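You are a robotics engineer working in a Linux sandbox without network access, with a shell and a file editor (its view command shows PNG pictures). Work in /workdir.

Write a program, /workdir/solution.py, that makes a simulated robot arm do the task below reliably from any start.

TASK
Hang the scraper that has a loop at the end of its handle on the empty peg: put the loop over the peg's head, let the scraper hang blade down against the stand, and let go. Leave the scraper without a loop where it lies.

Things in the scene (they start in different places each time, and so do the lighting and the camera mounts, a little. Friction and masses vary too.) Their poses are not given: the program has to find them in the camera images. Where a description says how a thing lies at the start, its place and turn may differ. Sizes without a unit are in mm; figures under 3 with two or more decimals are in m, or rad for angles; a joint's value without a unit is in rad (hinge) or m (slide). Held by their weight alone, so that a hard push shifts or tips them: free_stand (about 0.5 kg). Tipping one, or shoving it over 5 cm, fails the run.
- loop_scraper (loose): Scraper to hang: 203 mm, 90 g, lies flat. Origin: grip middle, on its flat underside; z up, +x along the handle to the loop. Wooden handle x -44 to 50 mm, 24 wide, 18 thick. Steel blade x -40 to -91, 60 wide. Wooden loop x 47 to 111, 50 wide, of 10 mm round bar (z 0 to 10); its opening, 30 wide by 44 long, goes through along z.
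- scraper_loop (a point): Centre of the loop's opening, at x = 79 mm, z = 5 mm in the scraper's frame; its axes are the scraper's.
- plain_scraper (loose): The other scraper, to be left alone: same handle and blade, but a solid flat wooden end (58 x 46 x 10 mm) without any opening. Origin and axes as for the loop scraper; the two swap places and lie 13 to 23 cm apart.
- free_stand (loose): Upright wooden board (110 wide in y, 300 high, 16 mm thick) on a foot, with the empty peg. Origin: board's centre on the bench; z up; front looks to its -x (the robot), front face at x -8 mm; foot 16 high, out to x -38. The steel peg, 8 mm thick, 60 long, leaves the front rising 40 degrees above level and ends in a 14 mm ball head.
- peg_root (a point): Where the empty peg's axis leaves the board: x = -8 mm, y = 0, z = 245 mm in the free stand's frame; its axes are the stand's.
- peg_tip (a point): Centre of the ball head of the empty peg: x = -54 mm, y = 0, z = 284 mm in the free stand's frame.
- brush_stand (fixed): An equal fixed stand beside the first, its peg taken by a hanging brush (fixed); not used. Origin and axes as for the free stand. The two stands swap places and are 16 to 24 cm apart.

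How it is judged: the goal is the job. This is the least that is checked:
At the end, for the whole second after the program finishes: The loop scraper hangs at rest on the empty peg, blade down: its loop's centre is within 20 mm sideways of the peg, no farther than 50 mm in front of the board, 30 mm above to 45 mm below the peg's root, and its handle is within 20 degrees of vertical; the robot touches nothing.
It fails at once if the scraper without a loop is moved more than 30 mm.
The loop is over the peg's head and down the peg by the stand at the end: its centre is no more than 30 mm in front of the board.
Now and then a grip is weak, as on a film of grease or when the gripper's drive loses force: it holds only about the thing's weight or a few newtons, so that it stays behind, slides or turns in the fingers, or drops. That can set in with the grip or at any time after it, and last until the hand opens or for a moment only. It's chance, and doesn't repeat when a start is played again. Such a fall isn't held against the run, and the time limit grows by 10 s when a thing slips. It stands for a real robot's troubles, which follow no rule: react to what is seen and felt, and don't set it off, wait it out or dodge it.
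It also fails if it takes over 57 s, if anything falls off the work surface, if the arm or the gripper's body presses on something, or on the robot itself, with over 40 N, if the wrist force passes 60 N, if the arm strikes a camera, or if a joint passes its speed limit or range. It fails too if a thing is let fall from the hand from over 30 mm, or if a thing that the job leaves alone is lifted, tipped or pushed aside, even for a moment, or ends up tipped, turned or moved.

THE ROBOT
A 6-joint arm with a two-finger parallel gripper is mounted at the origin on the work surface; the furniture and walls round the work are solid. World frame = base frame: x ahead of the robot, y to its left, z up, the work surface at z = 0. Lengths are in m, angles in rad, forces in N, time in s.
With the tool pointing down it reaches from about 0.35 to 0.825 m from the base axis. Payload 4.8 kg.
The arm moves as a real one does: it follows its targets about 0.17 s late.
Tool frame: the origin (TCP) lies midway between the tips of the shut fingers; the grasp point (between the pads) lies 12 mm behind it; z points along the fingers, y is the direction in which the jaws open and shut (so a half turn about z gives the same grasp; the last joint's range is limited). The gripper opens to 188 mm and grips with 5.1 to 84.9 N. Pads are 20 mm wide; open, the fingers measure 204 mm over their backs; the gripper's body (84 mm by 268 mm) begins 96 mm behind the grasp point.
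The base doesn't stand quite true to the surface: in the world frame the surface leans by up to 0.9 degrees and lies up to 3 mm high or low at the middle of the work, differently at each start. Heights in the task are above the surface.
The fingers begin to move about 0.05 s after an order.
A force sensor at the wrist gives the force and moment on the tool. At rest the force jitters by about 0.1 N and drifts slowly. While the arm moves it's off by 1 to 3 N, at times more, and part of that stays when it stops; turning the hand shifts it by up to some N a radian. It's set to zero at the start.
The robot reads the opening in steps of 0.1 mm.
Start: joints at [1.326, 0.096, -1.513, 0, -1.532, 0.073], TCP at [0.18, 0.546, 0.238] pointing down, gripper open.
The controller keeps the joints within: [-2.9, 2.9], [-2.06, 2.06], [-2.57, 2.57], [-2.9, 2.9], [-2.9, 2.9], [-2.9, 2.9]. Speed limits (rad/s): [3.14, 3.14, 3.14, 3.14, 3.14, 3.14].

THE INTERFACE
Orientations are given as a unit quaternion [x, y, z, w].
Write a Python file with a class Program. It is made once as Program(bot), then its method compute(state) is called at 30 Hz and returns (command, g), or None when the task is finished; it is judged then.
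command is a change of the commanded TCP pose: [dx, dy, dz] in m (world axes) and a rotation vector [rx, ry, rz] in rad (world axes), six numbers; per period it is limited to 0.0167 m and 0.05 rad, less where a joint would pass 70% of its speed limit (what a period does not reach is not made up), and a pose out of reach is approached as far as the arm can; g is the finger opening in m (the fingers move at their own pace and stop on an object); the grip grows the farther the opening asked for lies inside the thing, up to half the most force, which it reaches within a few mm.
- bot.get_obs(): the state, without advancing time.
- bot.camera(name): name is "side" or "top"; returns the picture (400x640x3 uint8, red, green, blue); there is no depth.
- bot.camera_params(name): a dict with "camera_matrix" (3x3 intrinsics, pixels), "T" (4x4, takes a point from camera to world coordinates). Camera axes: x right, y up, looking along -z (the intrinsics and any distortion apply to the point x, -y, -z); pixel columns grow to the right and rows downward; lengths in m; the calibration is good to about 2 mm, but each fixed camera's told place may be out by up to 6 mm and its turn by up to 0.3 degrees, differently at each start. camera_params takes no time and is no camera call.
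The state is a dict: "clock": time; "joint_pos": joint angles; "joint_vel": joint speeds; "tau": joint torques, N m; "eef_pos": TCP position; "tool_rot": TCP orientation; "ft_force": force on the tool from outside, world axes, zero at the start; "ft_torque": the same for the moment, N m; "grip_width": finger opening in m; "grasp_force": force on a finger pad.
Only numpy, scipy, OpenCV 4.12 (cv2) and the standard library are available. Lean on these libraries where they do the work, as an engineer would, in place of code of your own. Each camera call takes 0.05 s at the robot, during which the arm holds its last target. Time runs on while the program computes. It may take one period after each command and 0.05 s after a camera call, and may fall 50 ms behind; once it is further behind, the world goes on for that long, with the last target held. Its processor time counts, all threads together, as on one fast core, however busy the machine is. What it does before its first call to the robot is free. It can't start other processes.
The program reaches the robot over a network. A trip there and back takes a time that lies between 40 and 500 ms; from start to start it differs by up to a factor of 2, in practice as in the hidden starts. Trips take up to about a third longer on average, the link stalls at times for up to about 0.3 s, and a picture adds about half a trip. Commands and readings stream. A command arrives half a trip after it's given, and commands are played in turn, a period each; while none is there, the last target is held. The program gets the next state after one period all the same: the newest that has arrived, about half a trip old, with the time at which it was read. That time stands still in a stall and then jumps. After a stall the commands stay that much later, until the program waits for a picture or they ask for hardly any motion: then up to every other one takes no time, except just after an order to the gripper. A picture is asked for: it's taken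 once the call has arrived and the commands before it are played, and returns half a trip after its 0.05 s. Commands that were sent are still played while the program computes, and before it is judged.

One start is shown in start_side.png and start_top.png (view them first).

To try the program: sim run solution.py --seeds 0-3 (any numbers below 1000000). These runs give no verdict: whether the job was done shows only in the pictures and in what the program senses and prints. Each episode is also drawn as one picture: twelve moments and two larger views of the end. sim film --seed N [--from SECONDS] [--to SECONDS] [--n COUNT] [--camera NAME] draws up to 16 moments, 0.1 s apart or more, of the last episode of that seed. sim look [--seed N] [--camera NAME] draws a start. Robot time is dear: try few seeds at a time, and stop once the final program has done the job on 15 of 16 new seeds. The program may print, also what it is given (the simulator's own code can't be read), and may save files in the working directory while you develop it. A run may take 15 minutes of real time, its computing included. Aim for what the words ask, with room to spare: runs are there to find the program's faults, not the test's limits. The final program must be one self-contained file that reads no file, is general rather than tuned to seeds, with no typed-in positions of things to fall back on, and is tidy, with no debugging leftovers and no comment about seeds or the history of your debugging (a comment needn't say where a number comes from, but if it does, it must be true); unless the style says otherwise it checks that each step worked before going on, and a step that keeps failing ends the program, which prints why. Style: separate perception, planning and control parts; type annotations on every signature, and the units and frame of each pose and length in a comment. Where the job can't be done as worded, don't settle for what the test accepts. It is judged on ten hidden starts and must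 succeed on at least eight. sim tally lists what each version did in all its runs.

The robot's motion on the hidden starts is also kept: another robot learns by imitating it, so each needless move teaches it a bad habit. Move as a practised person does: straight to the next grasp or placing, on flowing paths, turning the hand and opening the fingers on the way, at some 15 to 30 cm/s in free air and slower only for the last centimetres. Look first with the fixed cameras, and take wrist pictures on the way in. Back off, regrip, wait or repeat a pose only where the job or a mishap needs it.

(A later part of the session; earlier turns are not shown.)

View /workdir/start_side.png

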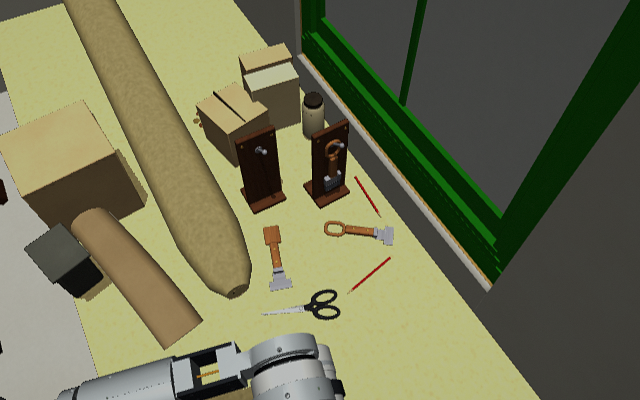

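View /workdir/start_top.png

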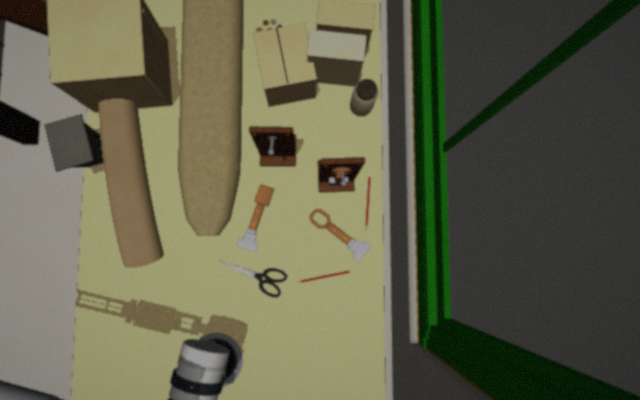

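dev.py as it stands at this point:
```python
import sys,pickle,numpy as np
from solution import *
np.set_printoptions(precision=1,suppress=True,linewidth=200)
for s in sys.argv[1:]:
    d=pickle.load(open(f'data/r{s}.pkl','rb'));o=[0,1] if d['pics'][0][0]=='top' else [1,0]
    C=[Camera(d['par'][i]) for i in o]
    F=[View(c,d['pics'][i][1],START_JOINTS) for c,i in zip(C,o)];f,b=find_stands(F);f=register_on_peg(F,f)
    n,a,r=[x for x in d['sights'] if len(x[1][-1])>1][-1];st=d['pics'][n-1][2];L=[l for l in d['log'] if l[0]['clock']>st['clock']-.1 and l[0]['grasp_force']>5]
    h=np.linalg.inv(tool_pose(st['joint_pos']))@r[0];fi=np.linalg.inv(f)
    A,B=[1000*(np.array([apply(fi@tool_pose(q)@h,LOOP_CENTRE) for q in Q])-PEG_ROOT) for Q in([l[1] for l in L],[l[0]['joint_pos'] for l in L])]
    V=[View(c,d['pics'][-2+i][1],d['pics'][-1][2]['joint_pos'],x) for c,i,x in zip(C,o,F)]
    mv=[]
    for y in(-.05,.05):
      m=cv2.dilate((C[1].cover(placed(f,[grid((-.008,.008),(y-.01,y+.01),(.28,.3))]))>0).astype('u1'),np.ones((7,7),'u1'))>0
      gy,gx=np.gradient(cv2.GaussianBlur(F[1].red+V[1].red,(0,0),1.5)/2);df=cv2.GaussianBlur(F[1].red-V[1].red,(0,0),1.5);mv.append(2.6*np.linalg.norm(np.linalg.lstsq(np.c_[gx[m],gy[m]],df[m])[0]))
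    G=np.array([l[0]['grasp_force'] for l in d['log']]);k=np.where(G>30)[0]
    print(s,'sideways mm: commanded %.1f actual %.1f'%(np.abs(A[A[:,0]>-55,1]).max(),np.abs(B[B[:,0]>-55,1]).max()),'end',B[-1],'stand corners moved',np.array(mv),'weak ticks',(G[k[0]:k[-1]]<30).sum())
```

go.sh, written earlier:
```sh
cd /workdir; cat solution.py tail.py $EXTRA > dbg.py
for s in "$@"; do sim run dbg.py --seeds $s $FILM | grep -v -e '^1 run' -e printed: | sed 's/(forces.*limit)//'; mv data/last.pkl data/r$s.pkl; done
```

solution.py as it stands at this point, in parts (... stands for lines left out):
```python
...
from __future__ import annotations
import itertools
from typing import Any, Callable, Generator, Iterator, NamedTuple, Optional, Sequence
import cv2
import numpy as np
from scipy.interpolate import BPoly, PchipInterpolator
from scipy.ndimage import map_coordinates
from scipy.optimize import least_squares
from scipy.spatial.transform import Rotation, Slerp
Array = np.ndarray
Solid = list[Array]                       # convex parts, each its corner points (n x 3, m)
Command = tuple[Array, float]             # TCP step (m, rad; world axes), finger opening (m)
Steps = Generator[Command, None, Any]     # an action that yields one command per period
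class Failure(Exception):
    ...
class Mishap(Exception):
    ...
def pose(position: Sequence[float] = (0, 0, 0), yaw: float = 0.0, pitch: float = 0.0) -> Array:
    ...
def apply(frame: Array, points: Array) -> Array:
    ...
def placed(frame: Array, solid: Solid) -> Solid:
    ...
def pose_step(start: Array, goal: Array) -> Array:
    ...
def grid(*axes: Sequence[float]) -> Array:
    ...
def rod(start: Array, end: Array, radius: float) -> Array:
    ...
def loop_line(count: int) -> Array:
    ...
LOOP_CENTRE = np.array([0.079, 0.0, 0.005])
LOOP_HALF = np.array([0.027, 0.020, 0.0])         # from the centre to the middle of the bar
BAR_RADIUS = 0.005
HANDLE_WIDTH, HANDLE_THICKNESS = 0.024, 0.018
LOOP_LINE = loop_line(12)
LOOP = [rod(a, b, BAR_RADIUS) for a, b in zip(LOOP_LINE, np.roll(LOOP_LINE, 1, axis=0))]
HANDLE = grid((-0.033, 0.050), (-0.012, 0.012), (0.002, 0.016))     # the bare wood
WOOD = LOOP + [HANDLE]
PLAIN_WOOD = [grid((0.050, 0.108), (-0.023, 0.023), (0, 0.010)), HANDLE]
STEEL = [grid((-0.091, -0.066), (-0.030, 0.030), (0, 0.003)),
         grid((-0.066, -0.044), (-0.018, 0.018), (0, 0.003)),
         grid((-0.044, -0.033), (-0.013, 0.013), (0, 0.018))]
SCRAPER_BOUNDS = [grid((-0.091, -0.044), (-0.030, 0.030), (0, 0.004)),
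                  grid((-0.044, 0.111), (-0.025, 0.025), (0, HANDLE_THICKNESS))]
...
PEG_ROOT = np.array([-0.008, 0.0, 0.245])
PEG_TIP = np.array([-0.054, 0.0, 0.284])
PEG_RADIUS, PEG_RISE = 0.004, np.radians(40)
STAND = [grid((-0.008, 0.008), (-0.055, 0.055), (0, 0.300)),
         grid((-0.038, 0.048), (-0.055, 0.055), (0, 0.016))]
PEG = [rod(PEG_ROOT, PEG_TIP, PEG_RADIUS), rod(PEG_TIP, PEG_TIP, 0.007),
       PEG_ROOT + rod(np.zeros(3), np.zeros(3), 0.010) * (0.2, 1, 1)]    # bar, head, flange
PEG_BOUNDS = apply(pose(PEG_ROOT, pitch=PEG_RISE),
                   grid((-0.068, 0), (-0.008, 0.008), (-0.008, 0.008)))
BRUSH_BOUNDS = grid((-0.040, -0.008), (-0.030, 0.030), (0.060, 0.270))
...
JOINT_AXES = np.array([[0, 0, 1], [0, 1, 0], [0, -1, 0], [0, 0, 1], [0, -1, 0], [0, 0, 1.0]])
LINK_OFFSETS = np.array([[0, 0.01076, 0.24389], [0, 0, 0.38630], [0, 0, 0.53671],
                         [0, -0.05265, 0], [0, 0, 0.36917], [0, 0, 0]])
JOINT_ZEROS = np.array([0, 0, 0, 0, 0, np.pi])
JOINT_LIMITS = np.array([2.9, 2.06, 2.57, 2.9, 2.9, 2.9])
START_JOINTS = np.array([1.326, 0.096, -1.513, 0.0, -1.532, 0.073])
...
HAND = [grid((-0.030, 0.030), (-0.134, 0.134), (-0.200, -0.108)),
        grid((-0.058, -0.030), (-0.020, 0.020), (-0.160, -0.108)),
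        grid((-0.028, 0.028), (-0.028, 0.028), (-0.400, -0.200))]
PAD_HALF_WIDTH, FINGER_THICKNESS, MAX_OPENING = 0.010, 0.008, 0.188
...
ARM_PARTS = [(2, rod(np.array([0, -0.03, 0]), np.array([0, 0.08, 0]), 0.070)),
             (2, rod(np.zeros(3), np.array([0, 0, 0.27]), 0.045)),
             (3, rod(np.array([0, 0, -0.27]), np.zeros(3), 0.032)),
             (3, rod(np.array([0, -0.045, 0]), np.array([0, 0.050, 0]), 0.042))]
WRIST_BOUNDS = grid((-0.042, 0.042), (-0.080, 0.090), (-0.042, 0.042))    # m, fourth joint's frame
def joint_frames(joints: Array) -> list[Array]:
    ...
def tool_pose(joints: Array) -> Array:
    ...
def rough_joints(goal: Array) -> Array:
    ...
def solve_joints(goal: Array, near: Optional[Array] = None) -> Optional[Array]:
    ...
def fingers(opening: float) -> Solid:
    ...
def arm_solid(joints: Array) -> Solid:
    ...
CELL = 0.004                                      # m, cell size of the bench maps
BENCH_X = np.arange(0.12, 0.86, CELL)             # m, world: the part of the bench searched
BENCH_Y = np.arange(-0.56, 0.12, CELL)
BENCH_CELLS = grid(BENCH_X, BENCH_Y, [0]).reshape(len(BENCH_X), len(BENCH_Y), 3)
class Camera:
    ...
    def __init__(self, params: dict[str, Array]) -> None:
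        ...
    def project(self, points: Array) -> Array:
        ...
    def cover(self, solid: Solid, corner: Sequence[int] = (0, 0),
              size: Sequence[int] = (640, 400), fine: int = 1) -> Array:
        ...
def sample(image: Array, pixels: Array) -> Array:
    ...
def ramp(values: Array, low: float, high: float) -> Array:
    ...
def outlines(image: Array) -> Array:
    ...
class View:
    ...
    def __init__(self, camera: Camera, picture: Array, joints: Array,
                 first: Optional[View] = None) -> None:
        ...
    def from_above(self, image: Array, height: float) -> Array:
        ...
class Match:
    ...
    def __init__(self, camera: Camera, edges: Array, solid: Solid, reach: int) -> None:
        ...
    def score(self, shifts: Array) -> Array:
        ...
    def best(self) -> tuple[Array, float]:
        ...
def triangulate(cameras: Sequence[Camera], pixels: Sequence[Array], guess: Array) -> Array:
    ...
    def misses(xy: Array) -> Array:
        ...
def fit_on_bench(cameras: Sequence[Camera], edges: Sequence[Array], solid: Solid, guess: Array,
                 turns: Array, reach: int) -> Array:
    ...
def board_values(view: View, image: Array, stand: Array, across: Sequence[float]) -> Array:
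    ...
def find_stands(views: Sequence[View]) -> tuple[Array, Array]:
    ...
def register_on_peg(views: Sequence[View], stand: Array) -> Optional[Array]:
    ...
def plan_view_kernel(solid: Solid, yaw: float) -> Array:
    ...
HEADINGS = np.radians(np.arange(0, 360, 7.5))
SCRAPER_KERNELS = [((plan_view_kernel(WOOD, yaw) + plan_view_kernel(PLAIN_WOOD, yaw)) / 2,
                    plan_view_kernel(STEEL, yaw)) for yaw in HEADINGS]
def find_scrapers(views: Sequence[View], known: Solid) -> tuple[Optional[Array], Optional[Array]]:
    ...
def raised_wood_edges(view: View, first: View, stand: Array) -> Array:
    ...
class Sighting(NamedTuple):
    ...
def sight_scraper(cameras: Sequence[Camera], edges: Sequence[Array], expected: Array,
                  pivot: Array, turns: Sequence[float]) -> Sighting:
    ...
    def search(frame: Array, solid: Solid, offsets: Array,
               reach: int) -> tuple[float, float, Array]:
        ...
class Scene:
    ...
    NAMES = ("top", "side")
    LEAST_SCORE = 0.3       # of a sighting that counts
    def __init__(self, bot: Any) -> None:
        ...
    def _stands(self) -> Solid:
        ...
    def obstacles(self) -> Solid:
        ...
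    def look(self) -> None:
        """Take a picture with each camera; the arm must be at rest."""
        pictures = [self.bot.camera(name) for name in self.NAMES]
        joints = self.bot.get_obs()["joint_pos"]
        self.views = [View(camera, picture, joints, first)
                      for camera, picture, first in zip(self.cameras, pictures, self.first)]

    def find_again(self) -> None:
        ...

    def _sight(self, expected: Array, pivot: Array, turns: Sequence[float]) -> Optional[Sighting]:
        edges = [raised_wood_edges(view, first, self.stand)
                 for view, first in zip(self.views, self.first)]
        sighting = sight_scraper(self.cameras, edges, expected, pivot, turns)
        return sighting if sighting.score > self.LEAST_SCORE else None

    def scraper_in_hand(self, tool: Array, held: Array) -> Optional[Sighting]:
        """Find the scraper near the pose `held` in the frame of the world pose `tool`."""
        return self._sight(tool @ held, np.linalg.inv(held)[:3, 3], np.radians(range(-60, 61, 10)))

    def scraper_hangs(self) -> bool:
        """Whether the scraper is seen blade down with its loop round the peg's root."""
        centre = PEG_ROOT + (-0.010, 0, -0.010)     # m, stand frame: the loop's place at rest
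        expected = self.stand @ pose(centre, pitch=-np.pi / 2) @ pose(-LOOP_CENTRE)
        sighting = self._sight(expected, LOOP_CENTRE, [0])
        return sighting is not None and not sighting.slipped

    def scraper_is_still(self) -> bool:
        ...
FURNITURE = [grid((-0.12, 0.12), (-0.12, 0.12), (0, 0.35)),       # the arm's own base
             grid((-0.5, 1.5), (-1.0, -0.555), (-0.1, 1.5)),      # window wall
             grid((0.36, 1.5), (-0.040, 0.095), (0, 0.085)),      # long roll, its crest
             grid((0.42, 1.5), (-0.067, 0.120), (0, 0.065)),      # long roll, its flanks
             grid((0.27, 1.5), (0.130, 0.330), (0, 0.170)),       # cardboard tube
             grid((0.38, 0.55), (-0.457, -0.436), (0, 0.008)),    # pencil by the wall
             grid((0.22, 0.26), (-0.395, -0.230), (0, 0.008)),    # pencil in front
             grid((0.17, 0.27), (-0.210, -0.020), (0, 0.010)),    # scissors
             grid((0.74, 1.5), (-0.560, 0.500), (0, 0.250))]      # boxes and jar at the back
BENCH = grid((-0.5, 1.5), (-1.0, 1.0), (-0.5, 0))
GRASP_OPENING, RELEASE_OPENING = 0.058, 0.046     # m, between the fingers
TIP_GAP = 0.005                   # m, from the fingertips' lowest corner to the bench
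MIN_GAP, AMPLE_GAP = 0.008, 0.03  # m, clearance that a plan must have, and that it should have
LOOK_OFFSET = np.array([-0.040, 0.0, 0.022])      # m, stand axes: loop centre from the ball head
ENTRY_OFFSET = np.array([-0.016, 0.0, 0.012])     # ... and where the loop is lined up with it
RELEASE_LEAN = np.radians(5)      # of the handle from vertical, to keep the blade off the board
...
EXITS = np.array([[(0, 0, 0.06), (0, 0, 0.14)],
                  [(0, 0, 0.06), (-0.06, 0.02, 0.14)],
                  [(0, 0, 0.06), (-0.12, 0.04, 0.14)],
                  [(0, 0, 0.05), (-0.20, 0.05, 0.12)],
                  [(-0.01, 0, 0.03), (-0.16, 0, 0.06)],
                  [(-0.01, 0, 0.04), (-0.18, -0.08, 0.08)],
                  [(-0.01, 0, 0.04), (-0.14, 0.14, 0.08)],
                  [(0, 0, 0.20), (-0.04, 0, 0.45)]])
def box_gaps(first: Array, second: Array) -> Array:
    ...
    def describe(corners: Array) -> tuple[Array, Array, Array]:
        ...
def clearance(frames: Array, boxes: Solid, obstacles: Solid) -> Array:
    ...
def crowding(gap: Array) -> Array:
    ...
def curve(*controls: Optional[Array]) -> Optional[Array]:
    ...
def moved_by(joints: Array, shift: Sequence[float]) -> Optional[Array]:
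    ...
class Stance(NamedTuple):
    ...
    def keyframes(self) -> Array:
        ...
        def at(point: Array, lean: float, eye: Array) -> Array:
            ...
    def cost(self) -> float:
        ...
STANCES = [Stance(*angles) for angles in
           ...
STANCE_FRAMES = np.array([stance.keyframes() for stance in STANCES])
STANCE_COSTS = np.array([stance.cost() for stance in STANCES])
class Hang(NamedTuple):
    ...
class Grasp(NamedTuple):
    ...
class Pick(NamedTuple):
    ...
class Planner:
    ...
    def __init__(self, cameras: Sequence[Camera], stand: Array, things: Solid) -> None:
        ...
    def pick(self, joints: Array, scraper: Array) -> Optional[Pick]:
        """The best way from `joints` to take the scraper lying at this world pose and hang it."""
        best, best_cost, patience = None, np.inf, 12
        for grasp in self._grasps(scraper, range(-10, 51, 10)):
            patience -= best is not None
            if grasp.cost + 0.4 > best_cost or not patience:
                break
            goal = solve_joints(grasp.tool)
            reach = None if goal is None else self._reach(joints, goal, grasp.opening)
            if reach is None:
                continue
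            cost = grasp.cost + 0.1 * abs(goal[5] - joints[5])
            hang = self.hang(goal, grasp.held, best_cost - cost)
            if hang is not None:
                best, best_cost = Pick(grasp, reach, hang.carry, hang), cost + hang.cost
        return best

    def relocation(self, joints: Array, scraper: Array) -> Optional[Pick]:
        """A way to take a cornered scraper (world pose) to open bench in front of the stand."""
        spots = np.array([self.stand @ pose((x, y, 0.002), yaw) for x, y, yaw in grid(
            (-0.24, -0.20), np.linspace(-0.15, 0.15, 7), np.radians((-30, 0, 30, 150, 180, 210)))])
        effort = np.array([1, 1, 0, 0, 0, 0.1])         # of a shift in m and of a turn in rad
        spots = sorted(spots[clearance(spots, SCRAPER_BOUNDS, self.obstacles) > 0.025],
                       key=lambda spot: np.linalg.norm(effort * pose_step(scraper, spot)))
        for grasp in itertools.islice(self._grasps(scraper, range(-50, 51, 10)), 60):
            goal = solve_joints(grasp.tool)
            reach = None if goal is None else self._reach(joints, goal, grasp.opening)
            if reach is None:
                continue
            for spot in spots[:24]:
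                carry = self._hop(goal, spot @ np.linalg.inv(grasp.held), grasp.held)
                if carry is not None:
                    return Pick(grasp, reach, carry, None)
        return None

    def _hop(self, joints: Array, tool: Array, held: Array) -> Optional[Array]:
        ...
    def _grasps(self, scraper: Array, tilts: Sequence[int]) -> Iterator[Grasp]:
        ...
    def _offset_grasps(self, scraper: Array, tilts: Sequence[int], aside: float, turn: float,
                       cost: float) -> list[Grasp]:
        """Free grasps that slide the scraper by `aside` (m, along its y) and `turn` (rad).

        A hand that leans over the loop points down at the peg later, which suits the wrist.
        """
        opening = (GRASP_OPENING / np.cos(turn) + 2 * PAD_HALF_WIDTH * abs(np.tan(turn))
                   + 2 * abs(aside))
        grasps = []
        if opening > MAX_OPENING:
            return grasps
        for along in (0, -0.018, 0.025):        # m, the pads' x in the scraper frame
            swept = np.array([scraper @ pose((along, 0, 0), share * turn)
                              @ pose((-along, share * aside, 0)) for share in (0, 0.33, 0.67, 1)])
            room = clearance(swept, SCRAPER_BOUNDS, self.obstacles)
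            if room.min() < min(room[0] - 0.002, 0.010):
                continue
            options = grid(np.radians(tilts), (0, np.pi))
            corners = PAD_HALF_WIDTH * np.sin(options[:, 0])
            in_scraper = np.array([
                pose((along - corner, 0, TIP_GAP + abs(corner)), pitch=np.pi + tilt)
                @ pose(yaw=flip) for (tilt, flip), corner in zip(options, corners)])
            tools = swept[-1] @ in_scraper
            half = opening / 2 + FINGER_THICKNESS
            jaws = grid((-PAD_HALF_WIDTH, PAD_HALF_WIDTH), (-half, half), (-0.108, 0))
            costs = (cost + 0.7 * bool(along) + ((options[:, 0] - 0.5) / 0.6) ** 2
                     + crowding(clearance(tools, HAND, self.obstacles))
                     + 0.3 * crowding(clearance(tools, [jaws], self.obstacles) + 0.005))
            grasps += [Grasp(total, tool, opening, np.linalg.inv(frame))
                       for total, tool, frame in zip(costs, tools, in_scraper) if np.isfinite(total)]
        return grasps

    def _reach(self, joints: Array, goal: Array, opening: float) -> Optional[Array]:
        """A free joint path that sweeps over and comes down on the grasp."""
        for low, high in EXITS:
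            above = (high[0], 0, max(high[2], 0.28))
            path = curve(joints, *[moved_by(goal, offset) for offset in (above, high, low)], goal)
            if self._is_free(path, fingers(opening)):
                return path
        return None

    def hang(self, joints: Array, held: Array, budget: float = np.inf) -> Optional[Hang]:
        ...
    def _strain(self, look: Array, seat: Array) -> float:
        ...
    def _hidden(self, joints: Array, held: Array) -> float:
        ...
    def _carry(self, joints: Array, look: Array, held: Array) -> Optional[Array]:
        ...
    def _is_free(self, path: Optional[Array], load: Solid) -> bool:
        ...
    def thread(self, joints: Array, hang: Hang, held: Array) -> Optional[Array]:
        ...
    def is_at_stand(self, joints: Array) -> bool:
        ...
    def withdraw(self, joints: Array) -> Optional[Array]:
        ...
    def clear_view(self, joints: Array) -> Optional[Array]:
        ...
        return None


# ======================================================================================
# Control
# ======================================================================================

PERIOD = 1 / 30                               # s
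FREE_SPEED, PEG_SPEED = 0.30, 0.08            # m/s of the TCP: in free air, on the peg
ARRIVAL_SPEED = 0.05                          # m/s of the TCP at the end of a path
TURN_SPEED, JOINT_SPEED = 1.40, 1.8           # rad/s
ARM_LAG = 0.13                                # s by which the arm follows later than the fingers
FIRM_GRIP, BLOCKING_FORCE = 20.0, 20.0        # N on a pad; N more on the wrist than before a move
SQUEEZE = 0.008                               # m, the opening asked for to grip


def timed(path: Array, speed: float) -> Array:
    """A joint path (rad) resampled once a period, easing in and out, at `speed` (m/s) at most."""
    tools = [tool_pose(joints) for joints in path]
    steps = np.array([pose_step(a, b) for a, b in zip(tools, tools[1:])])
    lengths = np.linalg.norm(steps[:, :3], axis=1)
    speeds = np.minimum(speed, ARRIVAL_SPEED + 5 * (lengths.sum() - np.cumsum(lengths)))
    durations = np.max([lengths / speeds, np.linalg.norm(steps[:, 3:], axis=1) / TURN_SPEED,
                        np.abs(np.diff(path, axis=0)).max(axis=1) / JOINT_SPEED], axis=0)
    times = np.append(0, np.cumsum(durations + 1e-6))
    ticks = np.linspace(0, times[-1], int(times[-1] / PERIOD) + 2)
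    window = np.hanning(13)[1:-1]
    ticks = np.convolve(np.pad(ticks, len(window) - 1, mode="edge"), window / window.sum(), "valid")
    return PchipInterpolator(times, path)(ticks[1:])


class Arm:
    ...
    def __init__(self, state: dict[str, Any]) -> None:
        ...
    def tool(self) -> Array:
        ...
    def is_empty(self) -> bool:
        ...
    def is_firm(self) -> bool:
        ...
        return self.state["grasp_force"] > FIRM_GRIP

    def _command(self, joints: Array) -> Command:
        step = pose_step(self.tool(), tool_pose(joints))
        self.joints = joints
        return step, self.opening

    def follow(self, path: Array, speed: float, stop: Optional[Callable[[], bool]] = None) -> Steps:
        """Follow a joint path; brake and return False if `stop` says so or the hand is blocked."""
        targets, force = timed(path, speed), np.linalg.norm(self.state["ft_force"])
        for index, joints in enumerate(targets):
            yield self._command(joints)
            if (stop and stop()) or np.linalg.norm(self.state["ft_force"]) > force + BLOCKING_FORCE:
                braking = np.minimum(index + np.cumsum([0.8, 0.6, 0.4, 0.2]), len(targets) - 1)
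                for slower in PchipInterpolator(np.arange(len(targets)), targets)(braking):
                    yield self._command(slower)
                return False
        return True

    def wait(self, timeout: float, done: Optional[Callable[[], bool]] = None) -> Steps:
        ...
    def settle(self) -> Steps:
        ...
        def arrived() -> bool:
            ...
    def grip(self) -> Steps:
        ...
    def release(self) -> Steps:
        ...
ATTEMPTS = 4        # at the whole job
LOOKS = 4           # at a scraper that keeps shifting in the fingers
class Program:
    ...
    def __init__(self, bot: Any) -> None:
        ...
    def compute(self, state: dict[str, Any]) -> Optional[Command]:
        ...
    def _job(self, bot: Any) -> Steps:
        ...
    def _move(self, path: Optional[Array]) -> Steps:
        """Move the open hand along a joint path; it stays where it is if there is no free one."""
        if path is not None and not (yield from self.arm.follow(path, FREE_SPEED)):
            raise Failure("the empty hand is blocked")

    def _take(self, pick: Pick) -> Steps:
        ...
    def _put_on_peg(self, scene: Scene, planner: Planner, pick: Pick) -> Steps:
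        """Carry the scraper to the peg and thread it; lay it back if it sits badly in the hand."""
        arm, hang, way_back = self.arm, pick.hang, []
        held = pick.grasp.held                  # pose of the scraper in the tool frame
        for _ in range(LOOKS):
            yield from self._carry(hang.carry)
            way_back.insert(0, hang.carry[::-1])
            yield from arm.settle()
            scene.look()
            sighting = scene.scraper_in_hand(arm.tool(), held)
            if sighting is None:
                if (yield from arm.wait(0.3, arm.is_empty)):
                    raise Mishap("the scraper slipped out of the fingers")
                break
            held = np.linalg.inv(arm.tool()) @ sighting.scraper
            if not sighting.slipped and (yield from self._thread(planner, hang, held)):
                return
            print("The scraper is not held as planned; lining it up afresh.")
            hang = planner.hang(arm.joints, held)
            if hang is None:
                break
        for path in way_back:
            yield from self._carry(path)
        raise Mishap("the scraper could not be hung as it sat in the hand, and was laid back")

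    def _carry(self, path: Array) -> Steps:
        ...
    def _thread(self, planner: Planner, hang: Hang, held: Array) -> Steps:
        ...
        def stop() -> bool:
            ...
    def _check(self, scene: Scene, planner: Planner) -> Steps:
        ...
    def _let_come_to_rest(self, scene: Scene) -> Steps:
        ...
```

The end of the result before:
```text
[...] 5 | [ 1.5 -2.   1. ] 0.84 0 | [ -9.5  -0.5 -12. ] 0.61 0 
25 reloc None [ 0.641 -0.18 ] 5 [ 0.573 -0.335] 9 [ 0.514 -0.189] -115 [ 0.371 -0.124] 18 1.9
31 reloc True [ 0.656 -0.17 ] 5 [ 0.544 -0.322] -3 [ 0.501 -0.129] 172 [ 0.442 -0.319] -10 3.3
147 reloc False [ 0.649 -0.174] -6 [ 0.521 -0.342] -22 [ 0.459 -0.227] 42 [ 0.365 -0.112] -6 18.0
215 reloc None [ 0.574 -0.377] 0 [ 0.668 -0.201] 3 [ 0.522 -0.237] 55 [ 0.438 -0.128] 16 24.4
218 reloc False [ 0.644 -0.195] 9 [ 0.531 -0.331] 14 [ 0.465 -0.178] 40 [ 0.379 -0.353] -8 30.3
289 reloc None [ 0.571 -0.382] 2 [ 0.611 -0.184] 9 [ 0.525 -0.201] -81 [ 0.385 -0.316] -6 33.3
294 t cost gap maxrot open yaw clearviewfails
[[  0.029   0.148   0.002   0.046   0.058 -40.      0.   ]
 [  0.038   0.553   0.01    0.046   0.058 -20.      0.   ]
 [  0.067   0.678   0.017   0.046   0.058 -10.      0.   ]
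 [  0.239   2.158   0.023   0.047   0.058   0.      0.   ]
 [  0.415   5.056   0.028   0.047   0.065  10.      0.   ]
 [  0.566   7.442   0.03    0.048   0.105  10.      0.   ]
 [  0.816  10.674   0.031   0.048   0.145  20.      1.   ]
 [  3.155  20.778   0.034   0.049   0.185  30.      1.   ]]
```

```bash
cd /workdir; cat > ed11.py <<'E'
exec(open('edh.py').read())
rep('''    def _reach(self, joints: Array, goal: Array, opening: float) -> Optional[Array]:
        """A free joint path that sweeps over and comes down on the grasp."""
''','''    def _reach(self, joints: Array, grasp: Grasp, scraper: Array) -> Optional[Array]:
        """A free joint path that sweeps over and comes down astride the scraper (world pose)."""
        goal, jaws = solve_joints(grasp.tool), fingers(grasp.opening)
        if goal is None:
            return None
''')
rep('''            if self._is_free(path, fingers(opening)):
                return path
''','''            if self._is_free(path, jaws):
                descent = np.array([tool_pose(angles) for angles in path[-12:]])
                if clearance(descent, jaws, placed(scraper, [HANDLE])).min() > 0.011:
                    return path
''')
a='''            goal = solve_joints(grasp.tool)
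            reach = None if goal is None else self._reach(joints, goal, grasp.opening)
'''
assert s.count(a)==2;s=s.replace(a,"            reach = self._reach(joints, grasp, scraper)\n")
rep("abs(goal[5] - joints[5])","abs(reach[-1, 5] - joints[5])");rep("self.hang(goal,","self.hang(reach[-1],");rep("self._hop(goal,","self._hop(reach[-1],")
rep("for grasp in self._grasps(scraper, range(-10, 51, 10)):","for grasp in itertools.islice(self._grasps(scraper, range(-10, 51, 10)), 150):")
rep("spots[:24]","spots[:10]")
open('solution.py','w').write(s)
E
python3 ed11.py; awk 'length>100{print FNR": "$0}' solution.py; X0=.44 python3 mc.py; FILM=--film bash go.sh 2 102 106 15; python3 dev.py 2 102 106 15
```

```text
783:                        for total, tool, frame in zip(costs, tools, in_scraper) if np.isfinite(total)]
25 reloc None [ 0.641 -0.18 ] 5 [ 0.573 -0.335] 9 [ 0.514 -0.189] -115 [ 0.371 -0.124] 18 1.9
31 reloc True [ 0.656 -0.17 ] 5 [ 0.544 -0.322] -3 [ 0.501 -0.129] 172 [ 0.442 -0.319] -10 3.3
147 reloc False [ 0.649 -0.174] -6 [ 0.521 -0.342] -22 [ 0.459 -0.227] 42 [ 0.365 -0.112] -6 17.6
215 reloc None [ 0.574 -0.377] 0 [ 0.668 -0.201] 3 [ 0.522 -0.237] 55 [ 0.438 -0.128] 16 23.6
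218 reloc False [ 0.644 -0.195] 9 [ 0.531 -0.331] 14 [ 0.465 -0.178] 40 [ 0.379 -0.353] -8 27.2
289 reloc None [ 0.571 -0.382] 2 [ 0.611 -0.184] 9 [ 0.525 -0.201] -81 [ 0.385 -0.316] -6 31.8
294 t cost gap maxrot open yaw clearviewfails
[[  0.031   0.148   0.002   0.046   0.058 -40.      0.   ]
 [  0.037   0.553   0.01    0.046   0.058 -20.      0.   ]
 [  0.066   0.685   0.017   0.046   0.058 -10.      0.   ]
 [  0.225   2.182   0.023   0.047   0.058   0.      0.   ]
 [  0.398   5.088   0.028   0.047   0.065  10.      0.   ]
 [  0.561   7.442   0.03    0.048   0.105  10.      0.   ]
 [  0.776  10.674   0.031   0.048   0.145  20.      1.   ]
 [  2.897  20.778   0.034   0.049   0.185  30.      1.   ]]
seed 2: ran (12.79 s, 0.69 s of it while the program computed)
  peaks : {'wrist_N': 4.08, 'joint_speed': 0.39}
    stand [ 607.2 -164.9] scr [ 401.4 -239.2] -2 tilt 10 open 58 x -2 [20.  0. 20.] cost 0.3 2.0
    t7.9 sight [-5.5  1.5 -8. ] turn 0 score 0.85 False w 23.6 f 42 err [-0.5 -0.2 -0.3]
    t11.1 sight [ -9.    3.  -12.5] turn 0 score 0.66 False w 46.0 f 0 err [ 0.1 -0.2 -0.3]
    The scraper hangs on the peg.
seed 2 drawn, picture: /workdir/pics/film_48_2.png
seed 102: ran (20.39 s, 0.94 s of it while the program computed)
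  peaks : {'wrist_N': 5.64, 'joint_speed': 0.49}
    stand [ 662.  -186.9] scr [ 378.2 -249.3] -10 tilt 20 open 58 x -3 [ 0.  0. 20.] cost 0.9 0.6
    Mishap: the scraper slipped out of the fingers.
    t7.1 sight [2. 2. 9.] turn 0 score -0.00 False w 46.0 f 0 err [-0.2 -0.2 -0.3]
    t9.8 sight [ 0.  0. -0.] turn 0 score -0.00 False w 46.0 f 0 err [ 0.1 -0.2 -0.2]
    stand [ 662.  -186.9] scr [ 380.5 -239.9] -8 tilt 10 open 58 x 23 [ 0.  0. 20.] cost 1.5 0.5
    t15.4 sight [-2.5 -3.5 -5.5] turn -0 score 0.78 False w 23.6 f 42 err [-0.2 -0.1 -0.2]
    t18.7 sight [-3.  -2.  -6.5] turn 0 score 0.41 False w 46.0 f 0 err [ 0.1 -0.1 -0.4]
    The scraper hangs on the peg.
seed 102 drawn, picture: /workdir/pics/film_49_102.png
seed 106: ran (13.64 s, 0.5 s of it while the program computed)
  peaks : {'wrist_N': 4.79, 'joint_speed': 0.47}
    stand [ 537.8 -351.1] scr [ 473.1 -242.7] 47 tilt 0 open 102 x -18 [ 0.  0. 20.] cost 6.5 0.5
    t8.4 sight [-13.5   6.5   3.5] turn 0 score 0.82 False w 24.5 f 40 err [ 1.6  1.8 -0.4]
    t11.9 sight [ 0.  -2.5 -5.5] turn 0 score 0.73 False w 46.0 f 0 err [-0.1 -0.5 -0.2]
    The scraper hangs on the peg.
seed 106 drawn, picture: /workdir/pics/film_50_106.png
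seed 15: ran (14.49 s, 0.87 s of it while the program computed)
  peaks : {'wrist_N': 3.68, 'joint_speed': 0.35}
    stand [ 655.6 -227.5] scr [ 373.3 -272.9] -103 tilt 30 open 65 x 20 [-40.   0.  20.] cost 3.7 5.6
    t9.6 sight [-2.5  8.5  0. ] turn -0 score 0.84 False w 24.6 f 38 err [ 0.1  0.4 -0.2]
    t12.8 sight [ -7.5  -4.  -11.5] turn 0 score 0.76 False w 46.0 f 0 err [ 0.1 -0.2 -0.4]
    The scraper hangs on the peg.
seed 15 drawn, picture: /workdir/pics/film_51_15.png
2 sideways mm: commanded 2.8 actual 3.4 end [-17.5   0.7   5.2] stand corners moved [1.9 1.8] weak ticks 0
102 sideways mm: commanded 0.2 actual 4.6 end [-11.6  -2.7  -0.5] stand corners moved [1.4 1.2] weak ticks 183
106 sideways mm: commanded 1.9 actual 4.8 end [-14.3  -2.3  -1.9] stand corners moved [1.3 1. ] weak ticks 0
15 sideways mm: commanded 5.4 actual 7.4 end [-23.7  -0.4  12.1] stand corners moved [1.  0.7] weak ticks 0
```

```bash
cd /workdir; cat >> dev.py <<'E'
    print('     y at x:',[(int(x),round(float(y),1)) for x,y,_ in B[::6]],'max qd %.2f'%np.abs([l[0]['joint_vel'] for l in L]).max())
E
python3 dev.py 102 106 2; cat > ed12.py <<'E'
exec(open('edh.py').read())
rep('''        joints = self.bot.get_obs()["joint_pos"]
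''','''        joints = self.bot.get_obs()["joint_pos"]
        self.tool = tool_pose(joints)       # measured world pose of the TCP in these pictures
''')
between("    def scraper_in_hand(","    def scraper_hangs",'''    def scraper_in_hand(self, held: Array) -> Optional[Sighting]:
        """Find the scraper near the pose `held` in the tool frame."""
        turns = np.radians(range(-60, 61, 10))
        return self._sight(self.tool @ held, np.linalg.inv(held)[:3, 3], turns)

''')
rep("scraper_in_hand(arm.tool(), held)","scraper_in_hand(held)")
rep("np.linalg.inv(arm.tool()) @ sighting","np.linalg.inv(scene.tool) @ sighting")
between("PERIOD = 1 / 30","ARM_LAG",'''class Pace(NamedTuple):
    tool: float         # m/s, top speed of the TCP
    joint: float        # rad/s, top speed of any joint


FREE_PACE = Pace(0.30, 1.8)
PEG_PACE = Pace(0.08, 0.8)                    # a fast wrist lags and takes the loop off the peg's line
PERIOD = 1 / 30                               # s
ARRIVAL_SPEED = 0.05                          # m/s of the TCP at the end of a path
TURN_SPEED = 1.40                             # rad/s of the tool
''')
rep("# a fast wrist lags and takes the loop off the peg's line","# fast joints lag and take the loop off its line")
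s=s.replace("FREE_SPEED","FREE_PACE").replace("PEG_SPEED","PEG_PACE").replace("speed: float","pace: Pace").replace("timed(path, speed)","timed(path, pace)")
rep(", at `speed` (m/s) at most.",".");rep("np.minimum(speed,","np.minimum(pace.tool,");rep("/ JOINT_SPEED","/ pace.joint")
rep('''            grasps += [Grasp(total, tool, opening, np.linalg.inv(frame))
                       for total, tool, frame in zip(costs, tools, in_scraper) if np.isfinite(total)]''','''            grasps += [Grasp(costs[i], tools[i], opening, np.linalg.inv(in_scraper[i]))
                       for i in np.flatnonzero(np.isfinite(costs))]''')
open('solution.py','w').write(s)
t=open('mc.py').read().replace(",.3)",",FREE_PACE)").replace("(th,.08)","(th,PEG_PACE)");open('mc.py','w').write(t)
E
python3 ed12.py; awk 'length>100{print FNR": "$0}' solution.py; bash go.sh 102 0; python3 dev.py 102 0
```

```text
102 sideways mm: commanded 0.2 actual 4.6 end [-11.6  -2.7  -0.5] stand corners moved [1.4 1.2] weak ticks 183
     y at x: [(-81, -3.5), (-81, -3.4), (-78, -1.9), (-65, -0.3), (-51, 0.0), (-38, 2.2), (-29, 3.0), (-21, -1.7), (-14, -3.3), (-11, -4.6)] max qd 1.52
106 sideways mm: commanded 1.9 actual 4.8 end [-14.3  -2.3  -1.9] stand corners moved [1.3 1. ] weak ticks 0
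     y at x: [(-93, 6.6), (-94, 6.2), (-92, 3.3), (-80, -1.1), (-63, -2.3), (-49, -0.5), (-40, -3.7), (-32, -4.8), (-24, -4.3), (-18, -2.7), (-14, -2.5)] max qd 0.51
2 sideways mm: commanded 2.8 actual 3.4 end [-17.5   0.7   5.2] stand corners moved [1.9 1.8] weak ticks 0
     y at x: [(-78, -10.3), (-78, -10.3), (-74, -8.6), (-61, -5.0), (-49, -0.1), (-36, 2.4), (-29, 3.0), (-22, 2.4), (-17, 1.3), (-16, 1.0)] max qd 0.81
seed 102: ran (13.89 s, 0.5 s of it while the program computed)
  peaks : {'wrist_N': 5.29, 'joint_speed': 0.33}
    stand [ 662.  -186.9] scr [ 378.2 -249.3] -10 tilt 20 open 58 x -3 [ 0.  0. 20.] cost 0.9 0.6
    t7.8 sight [-2. -2. -6.] turn 0 score 0.79 False w 23.5 f 42 err [-0.2 -0.2 -0.1]
    t11.6 sight [-3.  -0.5 -7. ] turn 0 score 0.42 False w 46.0 f 0 err [ 0.2  1.1 -0.4]
    The scraper hangs on the peg.
seed 102 drawn, picture: /workdir/pics/film_52_102.png
seed 0: ran (14.42 s, 0.59 s of it while the program computed)
  peaks : {'wrist_N': 4.18, 'joint_speed': 0.33}
    stand [ 652.1 -214.4] scr [ 471.1 -163.8] -172 tilt 10 open 58 x -2 [10.  0. 20.] cost 0.8 0.9
    t8.9 sight [-1.  3.  2.] turn -0 score 0.85 False w 23.7 f 42 err [ 0.   0.1 -0.3]
    t12.7 sight [-1.5  2.  -6.5] turn 0 score 0.73 False w 46.0 f 0 err [ 0.1 -0.1 -0.3]
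    The scraper hangs on the peg.
seed 0 drawn, picture: /workdir/pics/film_53_0.png
102 sideways mm: commanded 0.1 actual 5.4 end [-11.9  -3.7   0.6] stand corners moved [1.4 1.2] weak ticks 0
     y at x: [(-81, -2.1), (-80, -2.1), (-77, -0.5), (-65, 0.1), (-51, -0.4), (-38, 1.2), (-30, 2.8), (-25, 2.6), (-20, 2.3), (-16, 2.1), (-13, 0.4), (-11, -4.0), (-11, -3.7)] max qd 0.80
0 sideways mm: commanded 1.5 actual 4.8 end [-14.1  -1.4   2.4] stand corners moved [2.1 0.9] weak ticks 0
     y at x: [(-88, -4.4), (-88, -4.7), (-86, -6.2), (-75, -5.7), (-62, -3.4), (-49, -0.6), (-39, 3.9), (-32, 3.7), (-27, -1.0), (-21, -0.8), (-15, -1.4), (-13, -1.7)] max qd 0.83
```

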